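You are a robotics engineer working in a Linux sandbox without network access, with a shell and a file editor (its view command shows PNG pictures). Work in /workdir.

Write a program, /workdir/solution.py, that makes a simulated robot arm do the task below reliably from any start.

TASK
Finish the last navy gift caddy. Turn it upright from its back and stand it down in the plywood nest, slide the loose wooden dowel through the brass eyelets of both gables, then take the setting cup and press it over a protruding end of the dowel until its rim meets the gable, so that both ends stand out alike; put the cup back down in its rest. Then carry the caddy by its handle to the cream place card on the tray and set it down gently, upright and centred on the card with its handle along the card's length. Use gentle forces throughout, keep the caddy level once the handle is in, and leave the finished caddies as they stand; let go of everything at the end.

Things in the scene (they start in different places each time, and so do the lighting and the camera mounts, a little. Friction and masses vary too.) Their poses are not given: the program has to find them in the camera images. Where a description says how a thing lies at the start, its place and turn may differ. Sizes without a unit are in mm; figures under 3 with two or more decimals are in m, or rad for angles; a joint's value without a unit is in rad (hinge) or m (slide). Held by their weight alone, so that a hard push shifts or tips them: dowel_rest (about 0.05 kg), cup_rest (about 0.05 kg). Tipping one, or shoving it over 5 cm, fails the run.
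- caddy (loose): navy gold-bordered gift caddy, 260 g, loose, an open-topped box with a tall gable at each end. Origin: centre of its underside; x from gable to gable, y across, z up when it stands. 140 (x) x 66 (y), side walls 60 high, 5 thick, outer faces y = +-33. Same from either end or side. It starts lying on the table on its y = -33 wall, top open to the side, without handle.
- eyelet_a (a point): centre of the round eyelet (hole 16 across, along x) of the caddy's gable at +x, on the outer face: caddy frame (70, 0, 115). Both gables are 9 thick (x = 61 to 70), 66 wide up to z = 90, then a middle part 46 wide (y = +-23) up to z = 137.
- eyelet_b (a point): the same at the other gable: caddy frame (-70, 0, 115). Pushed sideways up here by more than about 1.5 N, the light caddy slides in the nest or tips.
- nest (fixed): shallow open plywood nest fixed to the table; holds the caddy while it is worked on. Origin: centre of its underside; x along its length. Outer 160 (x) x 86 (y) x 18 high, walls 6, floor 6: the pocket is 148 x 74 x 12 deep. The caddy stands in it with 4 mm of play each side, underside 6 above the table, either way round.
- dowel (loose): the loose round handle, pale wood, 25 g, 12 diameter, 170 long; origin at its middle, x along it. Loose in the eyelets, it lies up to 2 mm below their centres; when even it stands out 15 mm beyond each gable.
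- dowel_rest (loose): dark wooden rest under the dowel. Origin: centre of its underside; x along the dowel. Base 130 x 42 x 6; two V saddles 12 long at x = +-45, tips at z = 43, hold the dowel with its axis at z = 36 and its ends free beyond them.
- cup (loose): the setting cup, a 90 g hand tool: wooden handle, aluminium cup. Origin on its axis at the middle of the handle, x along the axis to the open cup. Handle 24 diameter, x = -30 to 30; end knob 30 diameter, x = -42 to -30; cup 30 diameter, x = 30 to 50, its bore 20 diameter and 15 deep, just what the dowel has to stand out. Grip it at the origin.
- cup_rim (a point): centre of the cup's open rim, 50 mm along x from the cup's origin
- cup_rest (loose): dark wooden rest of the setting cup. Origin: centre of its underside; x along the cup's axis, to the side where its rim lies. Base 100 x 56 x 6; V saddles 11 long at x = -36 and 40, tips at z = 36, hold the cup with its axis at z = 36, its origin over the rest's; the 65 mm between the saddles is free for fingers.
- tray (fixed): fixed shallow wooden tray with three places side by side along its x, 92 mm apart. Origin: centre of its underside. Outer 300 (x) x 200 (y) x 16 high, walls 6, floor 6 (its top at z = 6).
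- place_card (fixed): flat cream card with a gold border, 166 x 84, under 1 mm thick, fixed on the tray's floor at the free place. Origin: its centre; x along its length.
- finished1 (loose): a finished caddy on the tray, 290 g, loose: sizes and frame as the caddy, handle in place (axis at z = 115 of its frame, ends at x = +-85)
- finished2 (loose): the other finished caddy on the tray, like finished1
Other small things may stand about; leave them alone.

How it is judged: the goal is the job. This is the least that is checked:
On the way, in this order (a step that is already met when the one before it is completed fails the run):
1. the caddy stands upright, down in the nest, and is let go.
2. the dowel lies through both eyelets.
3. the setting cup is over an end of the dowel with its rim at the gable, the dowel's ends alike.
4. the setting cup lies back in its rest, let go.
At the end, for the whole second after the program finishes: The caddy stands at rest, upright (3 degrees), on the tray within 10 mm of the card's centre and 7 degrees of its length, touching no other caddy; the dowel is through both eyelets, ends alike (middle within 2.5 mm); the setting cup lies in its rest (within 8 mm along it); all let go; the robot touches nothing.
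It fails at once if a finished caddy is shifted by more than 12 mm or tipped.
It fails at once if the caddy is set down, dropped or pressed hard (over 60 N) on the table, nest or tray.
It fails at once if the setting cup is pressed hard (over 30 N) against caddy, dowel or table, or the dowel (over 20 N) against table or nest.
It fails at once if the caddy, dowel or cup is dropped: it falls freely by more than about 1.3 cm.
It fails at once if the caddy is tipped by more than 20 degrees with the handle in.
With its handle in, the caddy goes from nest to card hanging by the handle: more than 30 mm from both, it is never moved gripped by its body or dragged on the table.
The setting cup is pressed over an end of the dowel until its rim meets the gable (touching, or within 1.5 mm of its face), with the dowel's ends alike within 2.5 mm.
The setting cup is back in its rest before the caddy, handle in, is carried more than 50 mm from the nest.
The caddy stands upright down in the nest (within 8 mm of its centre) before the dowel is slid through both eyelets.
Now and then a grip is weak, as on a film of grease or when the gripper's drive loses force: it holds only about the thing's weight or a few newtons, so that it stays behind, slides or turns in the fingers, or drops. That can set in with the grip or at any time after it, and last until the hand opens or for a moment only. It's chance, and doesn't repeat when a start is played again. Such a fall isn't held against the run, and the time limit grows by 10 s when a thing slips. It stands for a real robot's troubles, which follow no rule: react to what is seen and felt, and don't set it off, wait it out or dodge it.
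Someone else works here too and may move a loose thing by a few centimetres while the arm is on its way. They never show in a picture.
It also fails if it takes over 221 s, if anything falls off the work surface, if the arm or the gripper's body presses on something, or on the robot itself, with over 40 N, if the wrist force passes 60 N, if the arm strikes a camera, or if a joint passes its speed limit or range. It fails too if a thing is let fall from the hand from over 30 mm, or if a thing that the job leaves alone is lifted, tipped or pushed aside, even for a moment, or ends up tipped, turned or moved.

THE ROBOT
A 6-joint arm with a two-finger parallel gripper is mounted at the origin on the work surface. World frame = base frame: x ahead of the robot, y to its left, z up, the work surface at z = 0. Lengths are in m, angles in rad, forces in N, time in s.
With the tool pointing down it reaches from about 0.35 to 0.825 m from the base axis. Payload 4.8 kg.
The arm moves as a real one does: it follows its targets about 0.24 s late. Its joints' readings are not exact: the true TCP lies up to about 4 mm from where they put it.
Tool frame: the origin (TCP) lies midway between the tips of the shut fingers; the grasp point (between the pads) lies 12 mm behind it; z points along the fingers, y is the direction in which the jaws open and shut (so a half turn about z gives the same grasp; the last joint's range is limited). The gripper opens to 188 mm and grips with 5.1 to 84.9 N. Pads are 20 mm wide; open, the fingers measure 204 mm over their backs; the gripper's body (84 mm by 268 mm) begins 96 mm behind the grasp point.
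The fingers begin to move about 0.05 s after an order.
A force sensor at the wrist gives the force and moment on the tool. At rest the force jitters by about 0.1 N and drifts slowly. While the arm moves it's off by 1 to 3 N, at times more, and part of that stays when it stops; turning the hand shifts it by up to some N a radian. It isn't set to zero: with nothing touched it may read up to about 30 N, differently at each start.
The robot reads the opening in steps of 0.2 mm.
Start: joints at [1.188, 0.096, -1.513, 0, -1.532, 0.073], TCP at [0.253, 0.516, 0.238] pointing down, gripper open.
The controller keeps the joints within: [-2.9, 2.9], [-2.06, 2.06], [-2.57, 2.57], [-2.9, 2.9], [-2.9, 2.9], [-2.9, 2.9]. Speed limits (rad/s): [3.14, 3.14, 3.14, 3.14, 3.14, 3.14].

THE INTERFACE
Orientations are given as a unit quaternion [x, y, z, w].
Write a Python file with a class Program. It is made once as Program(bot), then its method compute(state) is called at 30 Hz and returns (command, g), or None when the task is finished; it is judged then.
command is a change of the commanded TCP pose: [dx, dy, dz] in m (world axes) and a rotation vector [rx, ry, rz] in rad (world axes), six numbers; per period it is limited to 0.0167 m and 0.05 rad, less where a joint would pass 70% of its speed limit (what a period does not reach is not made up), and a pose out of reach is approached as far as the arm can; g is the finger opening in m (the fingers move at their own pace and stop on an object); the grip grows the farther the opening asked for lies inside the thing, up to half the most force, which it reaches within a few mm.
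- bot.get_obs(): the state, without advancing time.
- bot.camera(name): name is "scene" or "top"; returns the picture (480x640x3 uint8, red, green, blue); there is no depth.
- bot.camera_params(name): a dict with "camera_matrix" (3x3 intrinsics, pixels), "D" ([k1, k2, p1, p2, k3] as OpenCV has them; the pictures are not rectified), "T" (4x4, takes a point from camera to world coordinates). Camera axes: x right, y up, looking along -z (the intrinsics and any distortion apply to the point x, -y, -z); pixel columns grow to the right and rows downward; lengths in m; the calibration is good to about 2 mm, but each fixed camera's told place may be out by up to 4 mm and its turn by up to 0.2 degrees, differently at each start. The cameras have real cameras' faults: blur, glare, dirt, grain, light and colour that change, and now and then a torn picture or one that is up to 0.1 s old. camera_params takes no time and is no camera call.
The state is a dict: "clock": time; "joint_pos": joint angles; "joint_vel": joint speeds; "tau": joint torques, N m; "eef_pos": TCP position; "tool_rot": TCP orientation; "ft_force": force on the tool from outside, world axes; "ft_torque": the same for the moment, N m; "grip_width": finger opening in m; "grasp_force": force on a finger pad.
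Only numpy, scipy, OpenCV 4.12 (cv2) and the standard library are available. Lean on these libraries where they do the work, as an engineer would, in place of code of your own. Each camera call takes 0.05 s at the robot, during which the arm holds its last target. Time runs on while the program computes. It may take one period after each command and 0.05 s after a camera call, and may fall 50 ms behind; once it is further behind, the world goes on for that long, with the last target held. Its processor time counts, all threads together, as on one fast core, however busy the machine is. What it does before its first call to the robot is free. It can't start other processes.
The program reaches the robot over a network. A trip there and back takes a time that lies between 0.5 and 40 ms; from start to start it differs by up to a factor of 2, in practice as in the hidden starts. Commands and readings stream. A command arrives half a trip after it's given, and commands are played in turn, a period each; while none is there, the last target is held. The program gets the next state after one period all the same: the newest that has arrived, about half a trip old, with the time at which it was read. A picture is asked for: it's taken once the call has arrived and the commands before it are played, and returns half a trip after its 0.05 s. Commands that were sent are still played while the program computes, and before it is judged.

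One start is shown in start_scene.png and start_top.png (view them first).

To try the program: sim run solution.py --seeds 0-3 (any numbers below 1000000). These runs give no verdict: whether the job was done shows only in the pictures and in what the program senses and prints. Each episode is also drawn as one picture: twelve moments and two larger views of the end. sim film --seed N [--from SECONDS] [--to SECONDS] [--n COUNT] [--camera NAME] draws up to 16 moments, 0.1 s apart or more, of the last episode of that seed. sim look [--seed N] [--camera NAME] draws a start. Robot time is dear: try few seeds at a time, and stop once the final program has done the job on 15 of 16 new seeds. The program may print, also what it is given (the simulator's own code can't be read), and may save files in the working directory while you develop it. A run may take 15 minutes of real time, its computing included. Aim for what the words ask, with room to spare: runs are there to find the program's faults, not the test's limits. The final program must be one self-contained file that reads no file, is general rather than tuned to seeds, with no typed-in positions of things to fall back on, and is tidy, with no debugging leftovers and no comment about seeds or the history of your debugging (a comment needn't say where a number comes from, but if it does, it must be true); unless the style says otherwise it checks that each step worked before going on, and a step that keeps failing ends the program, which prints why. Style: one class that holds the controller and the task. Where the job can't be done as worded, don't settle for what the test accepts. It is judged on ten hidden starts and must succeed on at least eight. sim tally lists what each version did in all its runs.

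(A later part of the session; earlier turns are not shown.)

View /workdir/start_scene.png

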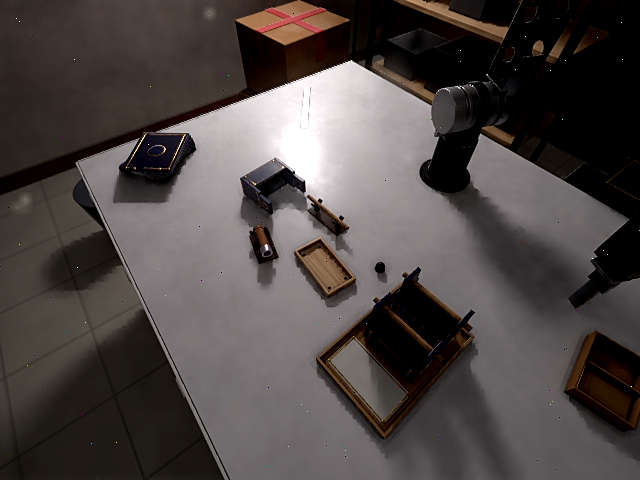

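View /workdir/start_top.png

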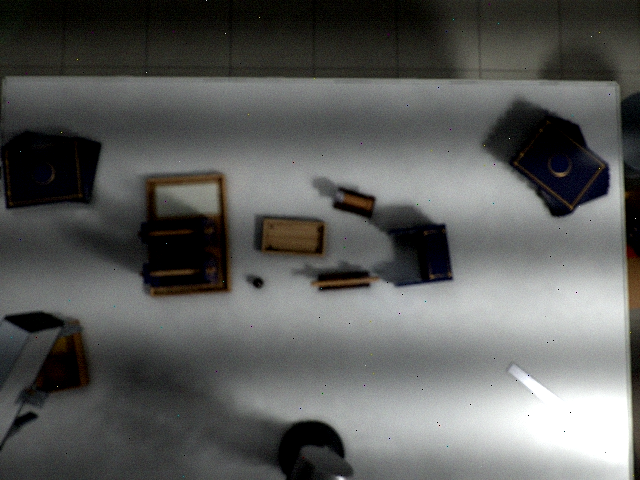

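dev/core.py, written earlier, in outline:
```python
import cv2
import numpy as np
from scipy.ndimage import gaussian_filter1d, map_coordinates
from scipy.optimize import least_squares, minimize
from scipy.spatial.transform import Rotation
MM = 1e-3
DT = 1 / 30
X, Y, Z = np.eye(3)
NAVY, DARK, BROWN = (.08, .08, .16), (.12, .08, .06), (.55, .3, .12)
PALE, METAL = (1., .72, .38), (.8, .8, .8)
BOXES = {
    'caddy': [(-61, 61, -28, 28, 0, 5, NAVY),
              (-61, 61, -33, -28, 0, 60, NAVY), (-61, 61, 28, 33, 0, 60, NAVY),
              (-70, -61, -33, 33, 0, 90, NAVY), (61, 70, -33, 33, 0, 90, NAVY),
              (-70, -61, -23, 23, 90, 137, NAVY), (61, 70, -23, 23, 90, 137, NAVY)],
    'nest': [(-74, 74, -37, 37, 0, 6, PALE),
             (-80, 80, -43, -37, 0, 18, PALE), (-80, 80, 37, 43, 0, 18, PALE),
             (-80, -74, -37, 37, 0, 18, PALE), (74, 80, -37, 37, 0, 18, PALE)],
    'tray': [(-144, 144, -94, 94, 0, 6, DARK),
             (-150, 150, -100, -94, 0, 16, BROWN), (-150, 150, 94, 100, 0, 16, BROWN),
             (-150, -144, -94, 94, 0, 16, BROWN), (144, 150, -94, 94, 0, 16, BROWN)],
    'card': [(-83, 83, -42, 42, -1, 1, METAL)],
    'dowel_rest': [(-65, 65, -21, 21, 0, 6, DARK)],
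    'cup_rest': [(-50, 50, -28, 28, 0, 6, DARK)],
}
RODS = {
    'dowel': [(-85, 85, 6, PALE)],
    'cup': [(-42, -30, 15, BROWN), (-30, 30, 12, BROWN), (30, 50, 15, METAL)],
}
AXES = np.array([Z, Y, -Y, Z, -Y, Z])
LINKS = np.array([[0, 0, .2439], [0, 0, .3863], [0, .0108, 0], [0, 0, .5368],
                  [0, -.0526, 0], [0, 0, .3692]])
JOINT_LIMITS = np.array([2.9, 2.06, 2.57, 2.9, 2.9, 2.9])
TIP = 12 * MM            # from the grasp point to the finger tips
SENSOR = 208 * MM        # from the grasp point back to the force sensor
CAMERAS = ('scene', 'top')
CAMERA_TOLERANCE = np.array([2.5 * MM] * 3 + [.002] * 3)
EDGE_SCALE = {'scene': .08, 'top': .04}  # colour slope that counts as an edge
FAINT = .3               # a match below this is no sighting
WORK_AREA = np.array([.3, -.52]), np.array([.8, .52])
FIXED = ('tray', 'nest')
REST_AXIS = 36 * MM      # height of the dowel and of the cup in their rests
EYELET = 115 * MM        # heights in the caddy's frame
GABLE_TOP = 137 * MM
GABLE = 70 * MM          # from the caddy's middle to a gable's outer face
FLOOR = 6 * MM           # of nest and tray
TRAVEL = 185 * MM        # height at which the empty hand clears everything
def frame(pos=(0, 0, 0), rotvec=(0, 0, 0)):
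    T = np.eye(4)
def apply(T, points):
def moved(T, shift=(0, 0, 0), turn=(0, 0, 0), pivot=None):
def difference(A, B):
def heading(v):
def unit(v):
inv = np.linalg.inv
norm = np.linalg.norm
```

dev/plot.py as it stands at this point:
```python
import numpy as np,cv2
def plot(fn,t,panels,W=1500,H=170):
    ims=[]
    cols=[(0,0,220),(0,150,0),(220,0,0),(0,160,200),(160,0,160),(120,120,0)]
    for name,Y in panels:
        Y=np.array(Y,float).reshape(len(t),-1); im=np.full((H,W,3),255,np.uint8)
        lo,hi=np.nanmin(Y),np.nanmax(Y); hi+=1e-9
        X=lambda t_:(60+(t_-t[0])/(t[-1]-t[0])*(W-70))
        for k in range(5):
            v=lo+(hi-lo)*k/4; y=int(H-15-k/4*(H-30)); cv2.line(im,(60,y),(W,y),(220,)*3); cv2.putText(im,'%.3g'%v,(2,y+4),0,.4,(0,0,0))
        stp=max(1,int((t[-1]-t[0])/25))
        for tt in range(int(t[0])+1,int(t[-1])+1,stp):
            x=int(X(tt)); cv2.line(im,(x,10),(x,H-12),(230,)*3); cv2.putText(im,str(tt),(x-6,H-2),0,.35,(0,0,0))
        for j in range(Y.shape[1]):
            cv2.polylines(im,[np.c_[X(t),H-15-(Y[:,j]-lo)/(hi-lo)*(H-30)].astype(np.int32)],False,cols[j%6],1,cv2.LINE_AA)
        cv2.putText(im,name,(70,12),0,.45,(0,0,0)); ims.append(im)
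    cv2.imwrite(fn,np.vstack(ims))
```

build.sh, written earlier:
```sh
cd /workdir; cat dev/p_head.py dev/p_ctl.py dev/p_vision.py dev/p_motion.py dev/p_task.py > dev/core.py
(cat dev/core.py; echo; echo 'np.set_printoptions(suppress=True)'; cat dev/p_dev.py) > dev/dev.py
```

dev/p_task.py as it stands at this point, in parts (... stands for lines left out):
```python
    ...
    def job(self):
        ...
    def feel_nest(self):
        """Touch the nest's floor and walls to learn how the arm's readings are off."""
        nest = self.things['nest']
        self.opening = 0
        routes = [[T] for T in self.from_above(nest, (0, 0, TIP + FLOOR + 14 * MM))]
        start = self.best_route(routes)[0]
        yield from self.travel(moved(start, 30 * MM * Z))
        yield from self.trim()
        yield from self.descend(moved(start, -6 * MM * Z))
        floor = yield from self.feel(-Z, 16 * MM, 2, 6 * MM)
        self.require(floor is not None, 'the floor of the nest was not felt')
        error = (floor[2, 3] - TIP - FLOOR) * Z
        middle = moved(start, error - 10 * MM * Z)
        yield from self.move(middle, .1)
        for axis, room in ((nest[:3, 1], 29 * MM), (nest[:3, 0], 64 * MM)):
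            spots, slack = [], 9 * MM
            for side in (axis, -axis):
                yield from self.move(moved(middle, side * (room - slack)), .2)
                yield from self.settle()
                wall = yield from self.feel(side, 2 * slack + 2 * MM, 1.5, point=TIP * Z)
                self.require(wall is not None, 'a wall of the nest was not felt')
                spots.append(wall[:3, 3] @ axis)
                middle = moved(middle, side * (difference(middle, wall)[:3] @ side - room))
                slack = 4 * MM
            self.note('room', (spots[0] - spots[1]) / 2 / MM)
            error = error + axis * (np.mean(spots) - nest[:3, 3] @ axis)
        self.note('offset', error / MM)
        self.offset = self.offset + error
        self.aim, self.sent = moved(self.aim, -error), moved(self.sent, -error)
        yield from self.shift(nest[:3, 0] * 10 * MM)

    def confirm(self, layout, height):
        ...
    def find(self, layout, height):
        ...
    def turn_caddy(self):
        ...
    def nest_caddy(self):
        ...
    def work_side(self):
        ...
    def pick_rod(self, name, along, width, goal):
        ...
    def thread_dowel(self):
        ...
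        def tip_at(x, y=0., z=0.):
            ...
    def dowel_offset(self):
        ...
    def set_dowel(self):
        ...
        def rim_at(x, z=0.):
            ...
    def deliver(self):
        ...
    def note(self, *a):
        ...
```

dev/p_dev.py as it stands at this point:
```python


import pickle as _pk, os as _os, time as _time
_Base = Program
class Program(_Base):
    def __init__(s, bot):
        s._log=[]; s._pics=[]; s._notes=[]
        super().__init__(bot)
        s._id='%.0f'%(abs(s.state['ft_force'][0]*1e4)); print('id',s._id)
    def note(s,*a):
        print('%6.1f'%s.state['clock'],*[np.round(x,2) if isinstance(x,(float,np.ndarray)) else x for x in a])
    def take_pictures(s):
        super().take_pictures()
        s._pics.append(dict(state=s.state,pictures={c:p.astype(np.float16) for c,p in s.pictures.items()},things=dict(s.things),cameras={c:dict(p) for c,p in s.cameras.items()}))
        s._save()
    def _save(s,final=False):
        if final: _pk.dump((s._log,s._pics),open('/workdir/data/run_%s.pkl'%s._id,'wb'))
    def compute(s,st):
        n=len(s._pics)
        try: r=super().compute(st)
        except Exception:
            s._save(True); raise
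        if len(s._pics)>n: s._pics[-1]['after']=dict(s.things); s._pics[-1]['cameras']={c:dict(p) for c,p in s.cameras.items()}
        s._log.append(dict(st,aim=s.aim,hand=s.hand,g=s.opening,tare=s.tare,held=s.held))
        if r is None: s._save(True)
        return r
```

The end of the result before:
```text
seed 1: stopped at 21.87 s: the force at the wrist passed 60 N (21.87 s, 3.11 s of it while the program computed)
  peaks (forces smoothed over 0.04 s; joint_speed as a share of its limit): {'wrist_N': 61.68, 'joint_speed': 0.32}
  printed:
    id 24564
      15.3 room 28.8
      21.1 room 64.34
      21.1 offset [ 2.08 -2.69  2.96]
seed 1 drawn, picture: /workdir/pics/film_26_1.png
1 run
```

```bash
cd /workdir; python3 - <<'E'
s=open('dev/p_task.py').read()
s=s.replace("        yield from self.shift(nest[:3, 0] * 10 * MM)\n","        yield from self.shift(nest[:3, 0] * 10 * MM + 5 * MM * Z)\n        yield from self.rise(TRAVEL)\n")
open('dev/p_task.py','w').write(s)
E
cat > dev/p_dev.py <<'E'


import pickle as _pk, os as _os, time as _time
_Base = Program
class Program(_Base):
    def __init__(s, bot):
        s._pics=[]
        super().__init__(bot)
        s._id='%.0f'%(abs(s.state['ft_force'][0]*1e4)); print('id',s._id)
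        s._f=open('/workdir/data/run_%s.pkl'%s._id,'wb')
    def note(s,*a):
        print('%6.1f'%s.state['clock'],*[np.round(x,2) if isinstance(x,(float,np.ndarray)) else x for x in a])
    def take_pictures(s):
        super().take_pictures()
        s._pics.append(dict(state=s.state,pictures={c:cv2.convertScaleAbs(p,alpha=140) for c,p in s.pictures.items()},before=dict(s.things)))
    def compute(s,st):
        try: return super().compute(st)
        finally:
            for p in s._pics:
                p.update(things=dict(s.things),cameras={c:dict(p) for c,p in s.cameras.items()}); _pk.dump(('pic',p),s._f)
            s._pics=[]
            _pk.dump(('log',dict(st,aim=s.aim,hand=s.hand,g=s.opening,tare=s.tare,held=s.held)),s._f); s._f.flush()
E
cat > dev/ld.py <<'E'
import pickle,sys,numpy as np,cv2
sys.path.insert(0,'/workdir/dev')
from core import *
from plot import plot
def load(i):
    f=open('/workdir/data/run_%s.pkl'%i,'rb'); log=[];pics=[]
    try:
        while True:
            k,v=pickle.load(f); (log if k=='log' else pics).append(v)
    except (EOFError,pickle.UnpicklingError): pass
    return log,pics
_E={}
def prog(p,key='things'):
    P=Program.__new__(Program)
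    if not _E: _E.update({n:P.box_edges(n) for n in BOXES})
    P.edges=_E; P.state=p['state']; P.cameras=p['cameras']; P.things=dict(p[key]); P.pictures={c:x.astype(np.float32)/140 for c,x in p['pictures'].items()}
    P.note=lambda *a:print(*a)
    return P
def draw(P,cam,box,z=3,dots=True):
    im=np.clip(P.pictures[cam]*.75,0,1)**.7*255
    im=cv2.resize(im.astype(np.uint8)[box[1]:box[3],box[0]:box[2],::-1],None,fx=z,fy=z,interpolation=cv2.INTER_CUBIC)
    eye=P.cameras[cam]['T'][:3,3]
    sol=[(T,P.solids(n)) for n,T in P.things.items()]+P.arm_solids()
    for n,T in P.things.items() if dots else []:
        pc=P.rod_edges(n,apply(inv(T),eye)) if n in RODS else P.edges[n]
        c=apply(T,pc[:,0]); c=c[~P.hidden(c,eye,sol)]
        if len(c):
          for p in (P.project(cam,c)-box[:2]+.5)*z-.5: cv2.circle(im,tuple(np.int32(p*4)),3,(0,255,0),-1,cv2.LINE_AA,2)
    return im
if __name__=='__main__':
    log,pics=load(sys.argv[1])
    if sys.argv[2]=='pic':
        print([round(p['state']['clock'],1) for p in pics]); rows=[]
        for t in sys.argv[3:]:
            P=prog(min(pics,key=lambda p:abs(p['state']['clock']-float(t))))
            rows.append(np.hstack([draw(P,'top',(130,120,500,360),2.5),draw(P,'scene',(190,130,510,370),2.5)]))
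        cv2.imwrite('/workdir/dev/p.png',np.vstack(rows))
    else:
        a,b=float(sys.argv[2]),float(sys.argv[3]); L=[l for l in log if a<=l['clock']<=b]; A=lambda k:np.array([l[k] for l in L])
        W=np.c_[A('ft_force'),A('ft_torque')]; W=W-np.median(W[:8],0)
        e=np.array([difference(l['aim'],l['hand']) for l in L])*1e3
        plot('/workdir/dev/p.png',A('clock'),[('pos',(A('hand')[:,:3,3]-A('hand')[0,:3,3])*1e3),('err',np.clip(e[:,:3],-4,4)),('F',W[:,:3]),('M',W[:,3:]),('width',np.c_[A('grip_width'),A('g')]*1e3),('grasp',A('grasp_force'))],H=190)
E
sh dev/build.sh; sim run dev/dev.py --seeds 1
```

```text
seed 1: ran (76.79 s, 3.82 s of it while the program computed)
  peaks (forces smoothed over 0.04 s; joint_speed as a share of its limit): {'wrist_N': 9.64, 'joint_speed': 0.62}
  printed:
    id 24564
      14.9 room 28.8
      20.8 room 64.32
      20.8 offset [ 2.07 -2.68  2.96]
      25.4 confirm caddy 0.64 0.64 [-0.   -0.01] -0.0
      35.9 stood [ 512.17 -333.2     3.3 ]
      40.0 stood vs seen [-0.29 -4.22  0.  ] 179.71
      44.3 confirm caddy 0.88 0.58 [ 0.   -0.01] -0.0
      51.4 in hand 0.48 [ -0.2   -0.85  -0.11 -14.18   6.9    0.33]
      54.9 seat [ 0.01 -0.21  0.4  -0.54  0.09  2.43]
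      58.8 caddy in nest 0.59 [0.01 0.   0.  ] -0.0
      62.5 confirm dowel 0.83 0.83 [ 0.7 -0.1] 0.69
      68.7 in hand 0.86 [ 0.27 -2.48  0.99 19.68 -0.82 -7.38]
      71.7 tip low by -1.97
      73.8 err [-0.12  0.15 -0.1  -0.14  0.34  0.47]
    Stopped: the dowel met the gable.
seed 1 drawn, picture: /workdir/pics/film_27_1.png
1 run
```

View /workdir/pics/film_27_1.png

```bash
cd /workdir; python3 dev/ld.py 24564 pic 51 58 68; cp dev/p.png dev/p2.png; python3 dev/ld.py 24564 62 77
```

View /workdir/dev/p.png

View /workdir/dev/p2.png

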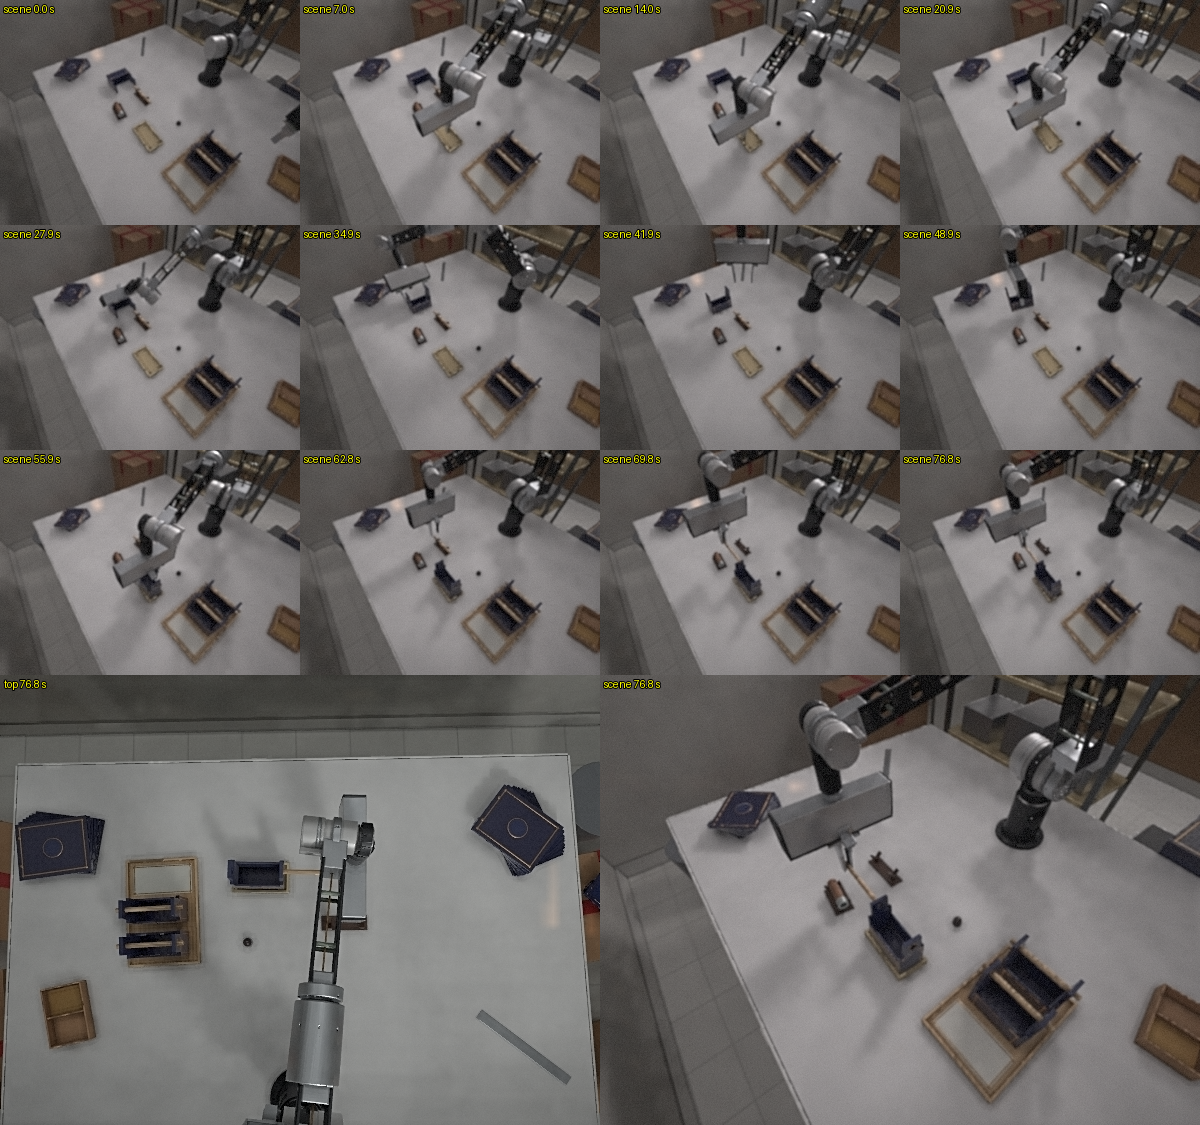

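```text
[0.0, 25.4, 40.0, 44.3, 51.4, 58.8, 62.5, 68.7]
```

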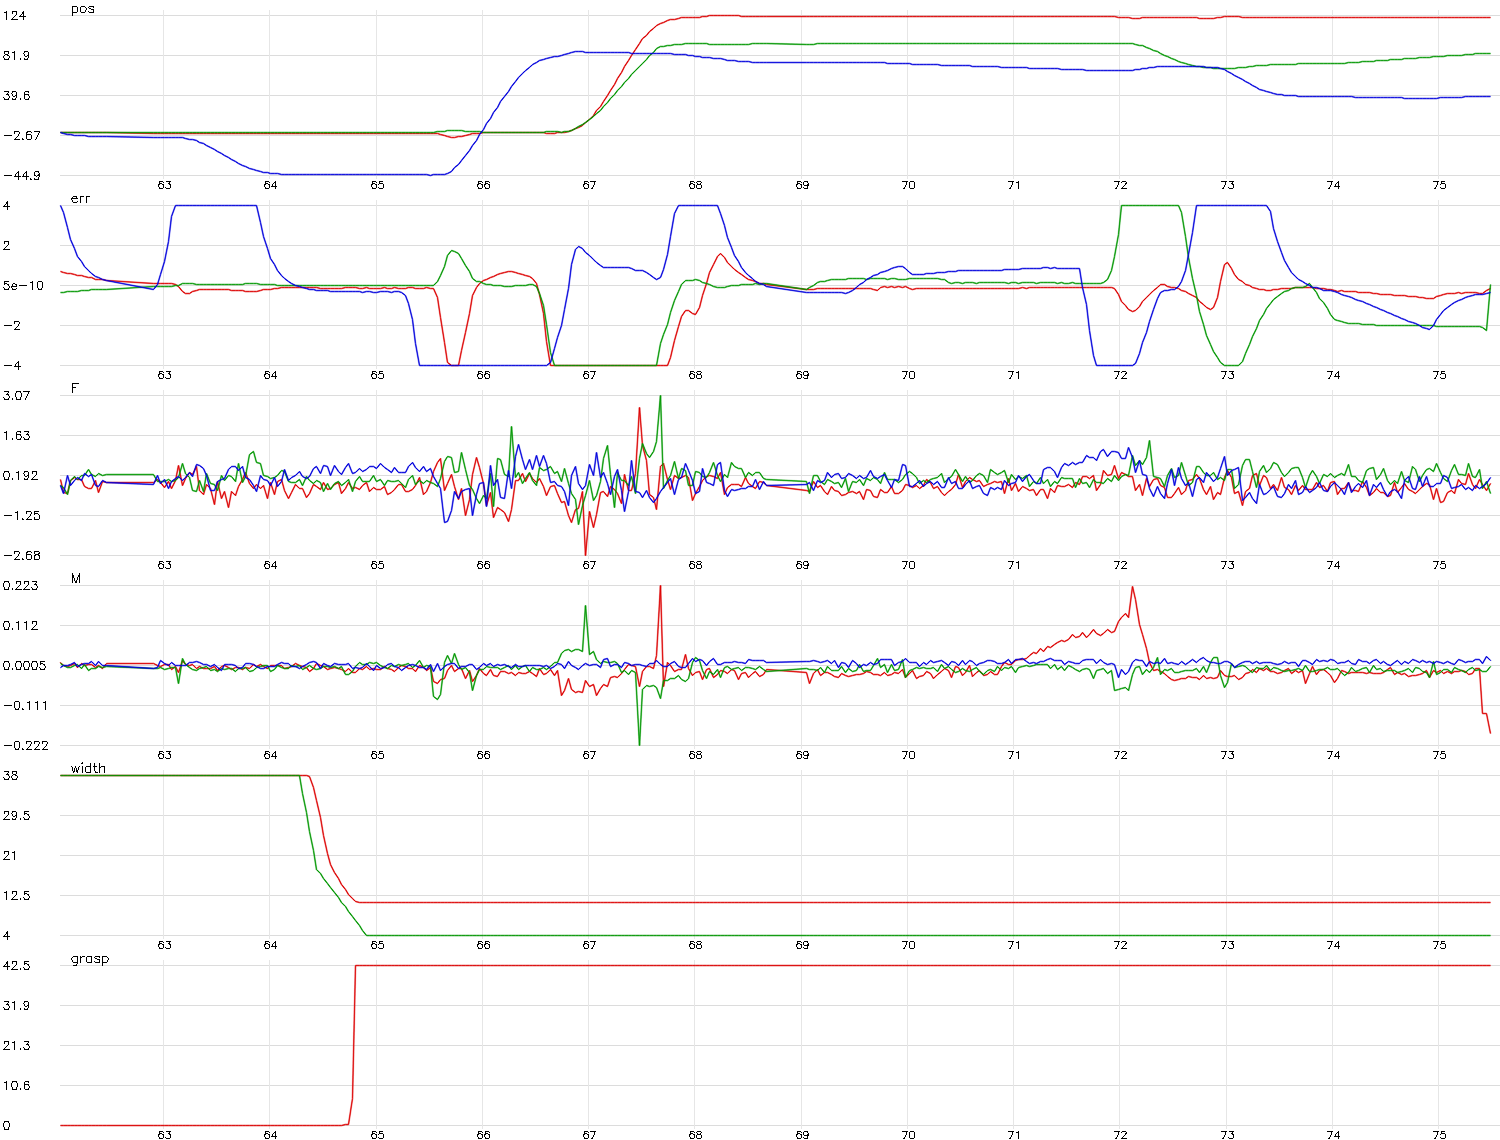

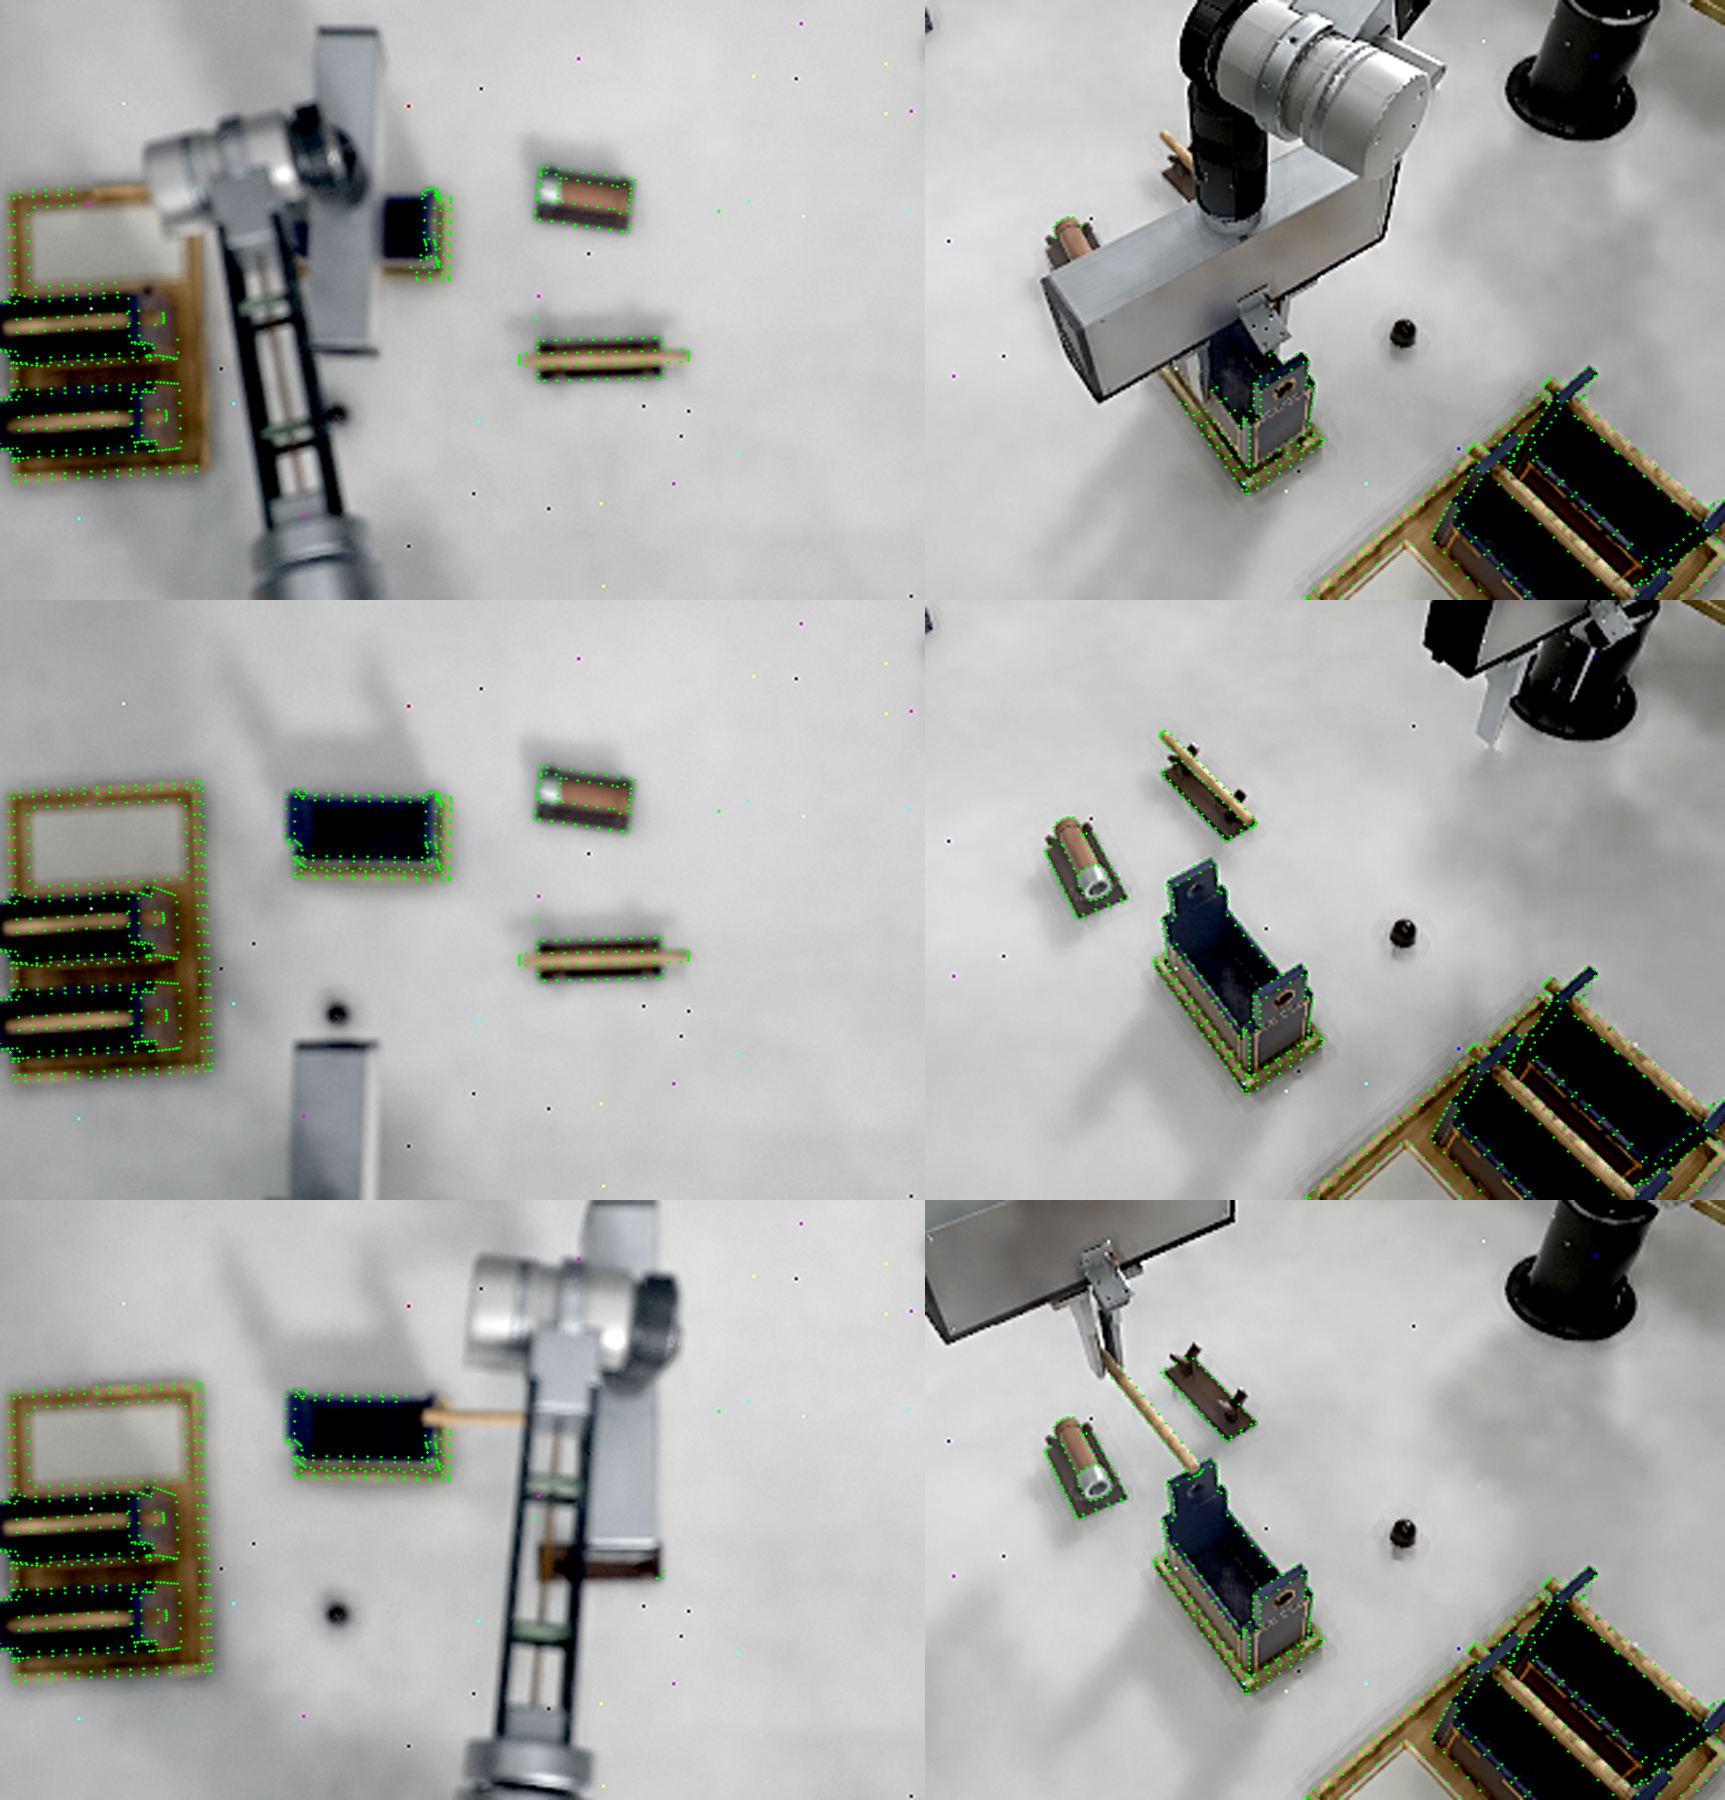

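```bash
cd /workdir; cat > dev/a2.py <<'E'
from ld import *
log,pics=load(sys.argv[1]); a,b=float(sys.argv[2]),float(sys.argv[3])
L=[l for l in log if a<=l['clock']<=b]
def jac(q):
    *j,t=Program.link_frames(q); ax=np.array([T[:3,:3]@x for T,x in zip(j,AXES)]); ar=t[:3,3]-np.array([T[:3,3] for T in j]); return np.hstack([np.cross(ax,ar),ax]).T
q=np.array([l['joint_pos'] for l in L]); tcp=frame(TIP*Z)
qc=np.array([l['joint_pos']+np.linalg.solve(jac(l['joint_pos']),difference(l['hand']@tcp,l['aim']@tcp)) for l in L])
t=np.array([l['clock'] for l in L])
plot('/workdir/dev/p.png',t,[('q%d'%(i+1),np.c_[q[:,i]-q[0,i],qc[:,i]-q[0,i]]*1e3) for i in range(6)],H=200)
if len(sys.argv)>4:
  for l,x,y in zip(L,q,qc): print('%.2f'%l['clock'],((x-q[0])*1e3).round(1)[:3],((y-x)*1e3).round(1),l['tau'].round(1)[:3])
E
cd dev; python3 a2.py 24564 73.6 76 v;  python3 a2.py 24564 8.5 21
```

View /workdir/dev/p.png

```text
73.62 [0. 0. 0.] [-0.1  0.4 -0.6  0.8  1.4  0.2] [  4.2 -16.3  13.8]
73.65 [ 0.1  0.1 -0.3] [-0.2  0.3 -0.4  0.8  1.   0.2] [  4.2 -16.3  13.8]
73.68 [ 0.1  0.2 -0.5] [-0.2  0.2 -0.2  0.8  0.7  0.1] [  4.2 -16.2  13.8]
73.72 [ 0.2  0.2 -0.6] [-0.3  0.2 -0.   0.8  0.5  0.1] [  4.2 -16.2  13.8]
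73.75 [ 0.2  0.3 -0.7] [-0.3  0.1  0.1  0.8  0.3  0.1] [  4.2 -16.2  13.8]
73.78 [ 0.2  0.3 -0.8] [-0.3  0.1  0.2  0.4  0.2  0.1] [  4.3 -16.2  13.8]
73.82 [ 0.2  0.4 -0.9] [ 0.1 -0.1  0.1  0.2  0.1  0.5] [  4.2 -16.2  13.8]
73.85 [ 0.2  0.4 -1. ] [ 0.6 -0.2  0.1  0.2  0.1  1. ] [  4.2 -16.2  13.8]
73.88 [ 0.2  0.4 -1.1] [ 1.  -0.4 -0.   0.2 -0.   1.4] [  4.3 -16.2  13.7]
73.92 [ 0.2  0.4 -1.1] [ 1.4 -0.5 -0.1  0.2 -0.   1.8] [  4.5 -16.2  13.7]
73.95 [ 0.2  0.4 -1.2] [ 1.9 -0.6 -0.2  0.2 -0.1  2. ] [  4.9 -16.3  13.7]
73.98 [ 0.2  0.4 -1.2] [ 2.3 -0.8 -0.3  0.2 -0.1  2.3] [  5.4 -16.5  13.7]
74.02 [ 0.2  0.4 -1.3] [ 2.7 -0.9 -0.4  0.2 -0.1  2.5] [  4.5 -16.8  13.7]
74.05 [ 0.5  0.4 -1.4] [ 2.9 -1.  -0.4  0.2 -0.1  2.7] [  4.4 -17.1  13.7]
74.08 [ 0.9  0.4 -1.5] [ 2.9 -1.2 -0.5  0.2 -0.1  2.9] [  4.2 -17.5  13.7]
74.12 [ 1.3  0.4 -1.7] [ 3.  -1.3 -0.5  0.2 -0.1  3. ] [  4.2 -18.   13.7]
74.15 [ 1.6  0.4 -1.8] [ 3.  -1.4 -0.5  0.2 -0.1  3.2] [  4.3 -18.5  13.7]
74.18 [ 2.   0.4 -1.9] [ 3.1 -1.5 -0.5  0.2 -0.1  3.2] [  4.2 -19.   13.7]
74.22 [ 2.4  0.4 -2. ] [ 3.1 -1.6 -0.5  0.2 -0.1  3.3] [  4.2 -19.6  13.7]
74.25 [ 2.8  0.4 -2.2] [ 3.1 -1.7 -0.5  0.2 -0.1  3.3] [  4.2 -20.2  13.7]
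74.28 [ 3.2  0.4 -2.3] [ 3.1 -1.9 -0.5  0.2 -0.1  3.4] [  4.2 -20.9  13.7]
74.32 [ 3.7  0.4 -2.4] [ 3.1 -2.  -0.6  0.2 -0.1  3.4] [  4.2 -21.7  13.7]
74.35 [ 4.   0.4 -2.6] [ 3.2 -2.1 -0.6  0.2 -0.1  3.4] [  4.2 -22.5  13.7]
74.38 [ 4.5  0.4 -2.7] [ 3.2 -2.2 -0.5  0.2 -0.1  3.4] [  4.2 -23.3  13.7]
74.42 [ 4.9  0.4 -2.9] [ 3.2 -2.4 -0.6  0.2 -0.1  3.4] [  4.2 -24.2  13.7]
74.45 [ 5.3  0.4 -3. ] [ 3.2 -2.5 -0.5  0.2 -0.1  3.5] [  4.2 -25.2  13.7]
74.48 [ 5.7  0.4 -3.1] [ 3.3 -2.6 -0.6  0.2 -0.1  3.5] [  4.2 -26.2  13.7]
74.52 [ 6.1  0.4 -3.3] [ 3.3 -2.7 -0.5  0.2 -0.1  3.5] [  4.2 -27.2  13.7]
74.55 [ 6.6  0.4 -3.4] [ 3.3 -2.8 -0.5  0.2 -0.1  3.5] [  4.2 -28.4  13.7]
74.58 [ 7.   0.4 -3.6] [ 3.3 -2.9 -0.5  0.2 -0.1  3.5] [  4.2 -29.5  13.7]
74.62 [ 7.4  0.4 -3.7] [ 3.3 -3.1 -0.5  0.2 -0.1  3.5] [  4.2 -30.7  13.7]
74.65 [ 7.8  0.4 -3.9] [ 3.3 -3.2 -0.5  0.2 -0.1  3.5] [  4.2 -32.   13.7]
74.68 [ 8.2  0.4 -4. ] [ 3.3 -3.3 -0.6  0.2 -0.1  3.5] [  4.2 -33.3  13.7]
74.72 [ 8.7  0.4 -4.2] [ 3.3 -3.4 -0.5  0.2 -0.1  3.5] [  4.2 -34.7  13.7]
74.75 [ 9.1  0.4 -4.3] [ 3.3 -3.6 -0.6  0.2 -0.1  3.5] [  4.2 -36.1  13.7]
74.78 [ 9.5  0.4 -4.4] [ 3.3 -3.6 -0.5  0.2 -0.1  3.5] [  4.2 -37.5  13.7]
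74.82 [10.   0.4 -4.6] [ 3.3 -3.8 -0.5  0.2 -0.1  3.5] [  4.2 -39.1  13.7]
74.85 [10.4  0.4 -4.7] [ 3.3 -3.9 -0.5  0.2 -0.1  3.5] [  4.2 -40.7  13.7]
74.88 [10.8  0.4 -4.9] [ 3.3 -4.  -0.5  0.2 -0.1  3.5] [  4.2 -42.3  13.7]
74.92 [11.3  0.2 -5.1] [ 3.3 -4.  -0.4  0.2 -0.2  3.5] [  4.3 -41.   14. ]
74.95 [11.7 -0.2 -5.3] [ 3.3 -3.6 -0.4  0.2 -0.1  3.5] [  4.2 -40.3  14. ]
74.98 [12.1 -0.7 -5.3] [ 3.3 -3.3 -0.5  0.2 -0.1  3.5] [  4.2 -40.   13.6]
75.02 [12.6 -1.1 -5.4] [ 3.3 -2.9 -0.6  0.2 -0.1  3.5] [  4.2 -39.7  13.6]
75.05 [13.  -1.6 -5.5] [ 3.3 -2.6 -0.5  0.2 -0.1  3.5] [  4.2 -39.8  13.7]
75.08 [13.4 -2.  -5.6] [ 3.3 -2.3 -0.6  0.2 -0.   3.5] [  4.2 -39.8  13.7]
75.12 [13.9 -2.3 -5.8] [ 3.3 -2.1 -0.5  0.2 -0.   3.5] [  4.2 -39.8  13.7]
75.15 [14.3 -2.6 -5.9] [ 3.3 -1.9 -0.5  0.2  0.   3.5] [  4.2 -39.8  13.7]
75.18 [14.7 -2.9 -6.1] [ 3.3 -1.7 -0.5  0.2  0.   3.5] [  4.2 -39.8  13.7]
75.22 [15.1 -3.1 -6.2] [ 3.3 -1.6 -0.5  0.2  0.1  3.5] [  4.2 -39.8  13.7]
75.25 [15.6 -3.4 -6.4] [ 3.3 -1.5 -0.5  0.2  0.1  3.5] [  4.2 -39.8  13.7]
75.28 [16.  -3.6 -6.5] [ 3.4 -1.4 -0.5  0.2  0.1  3.5] [  4.2 -39.8  13.7]
75.32 [16.4 -3.8 -6.7] [ 3.3 -1.3 -0.5  0.2  0.1  3.5] [  4.2 -39.8  13.7]
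75.35 [16.9 -4.  -6.8] [ 3.3 -1.2 -0.5  0.2  0.1  3.5] [  4.2 -39.8  13.7]
75.38 [17.3 -4.1 -7. ] [ 3.3 -1.2 -0.5  0.2  0.2  3.5] [  4.2 -39.8  13.7]
75.42 [17.8 -4.3 -7.1] [ 3.3 -1.2 -0.5  0.4  0.2  3.5] [  4.2 -39.8  13.7]
75.45 [18.  -4.4 -7.2] [ 3.6 -1.1 -0.5  0.3 -0.2  4. ] [  4.5 -39.8  13.7]
75.48 [18.1 -4.5 -7.3] [-0.2 -0.   0.8  0.4 -0.5  0.3] [  4.5 -39.8  13.7]
```

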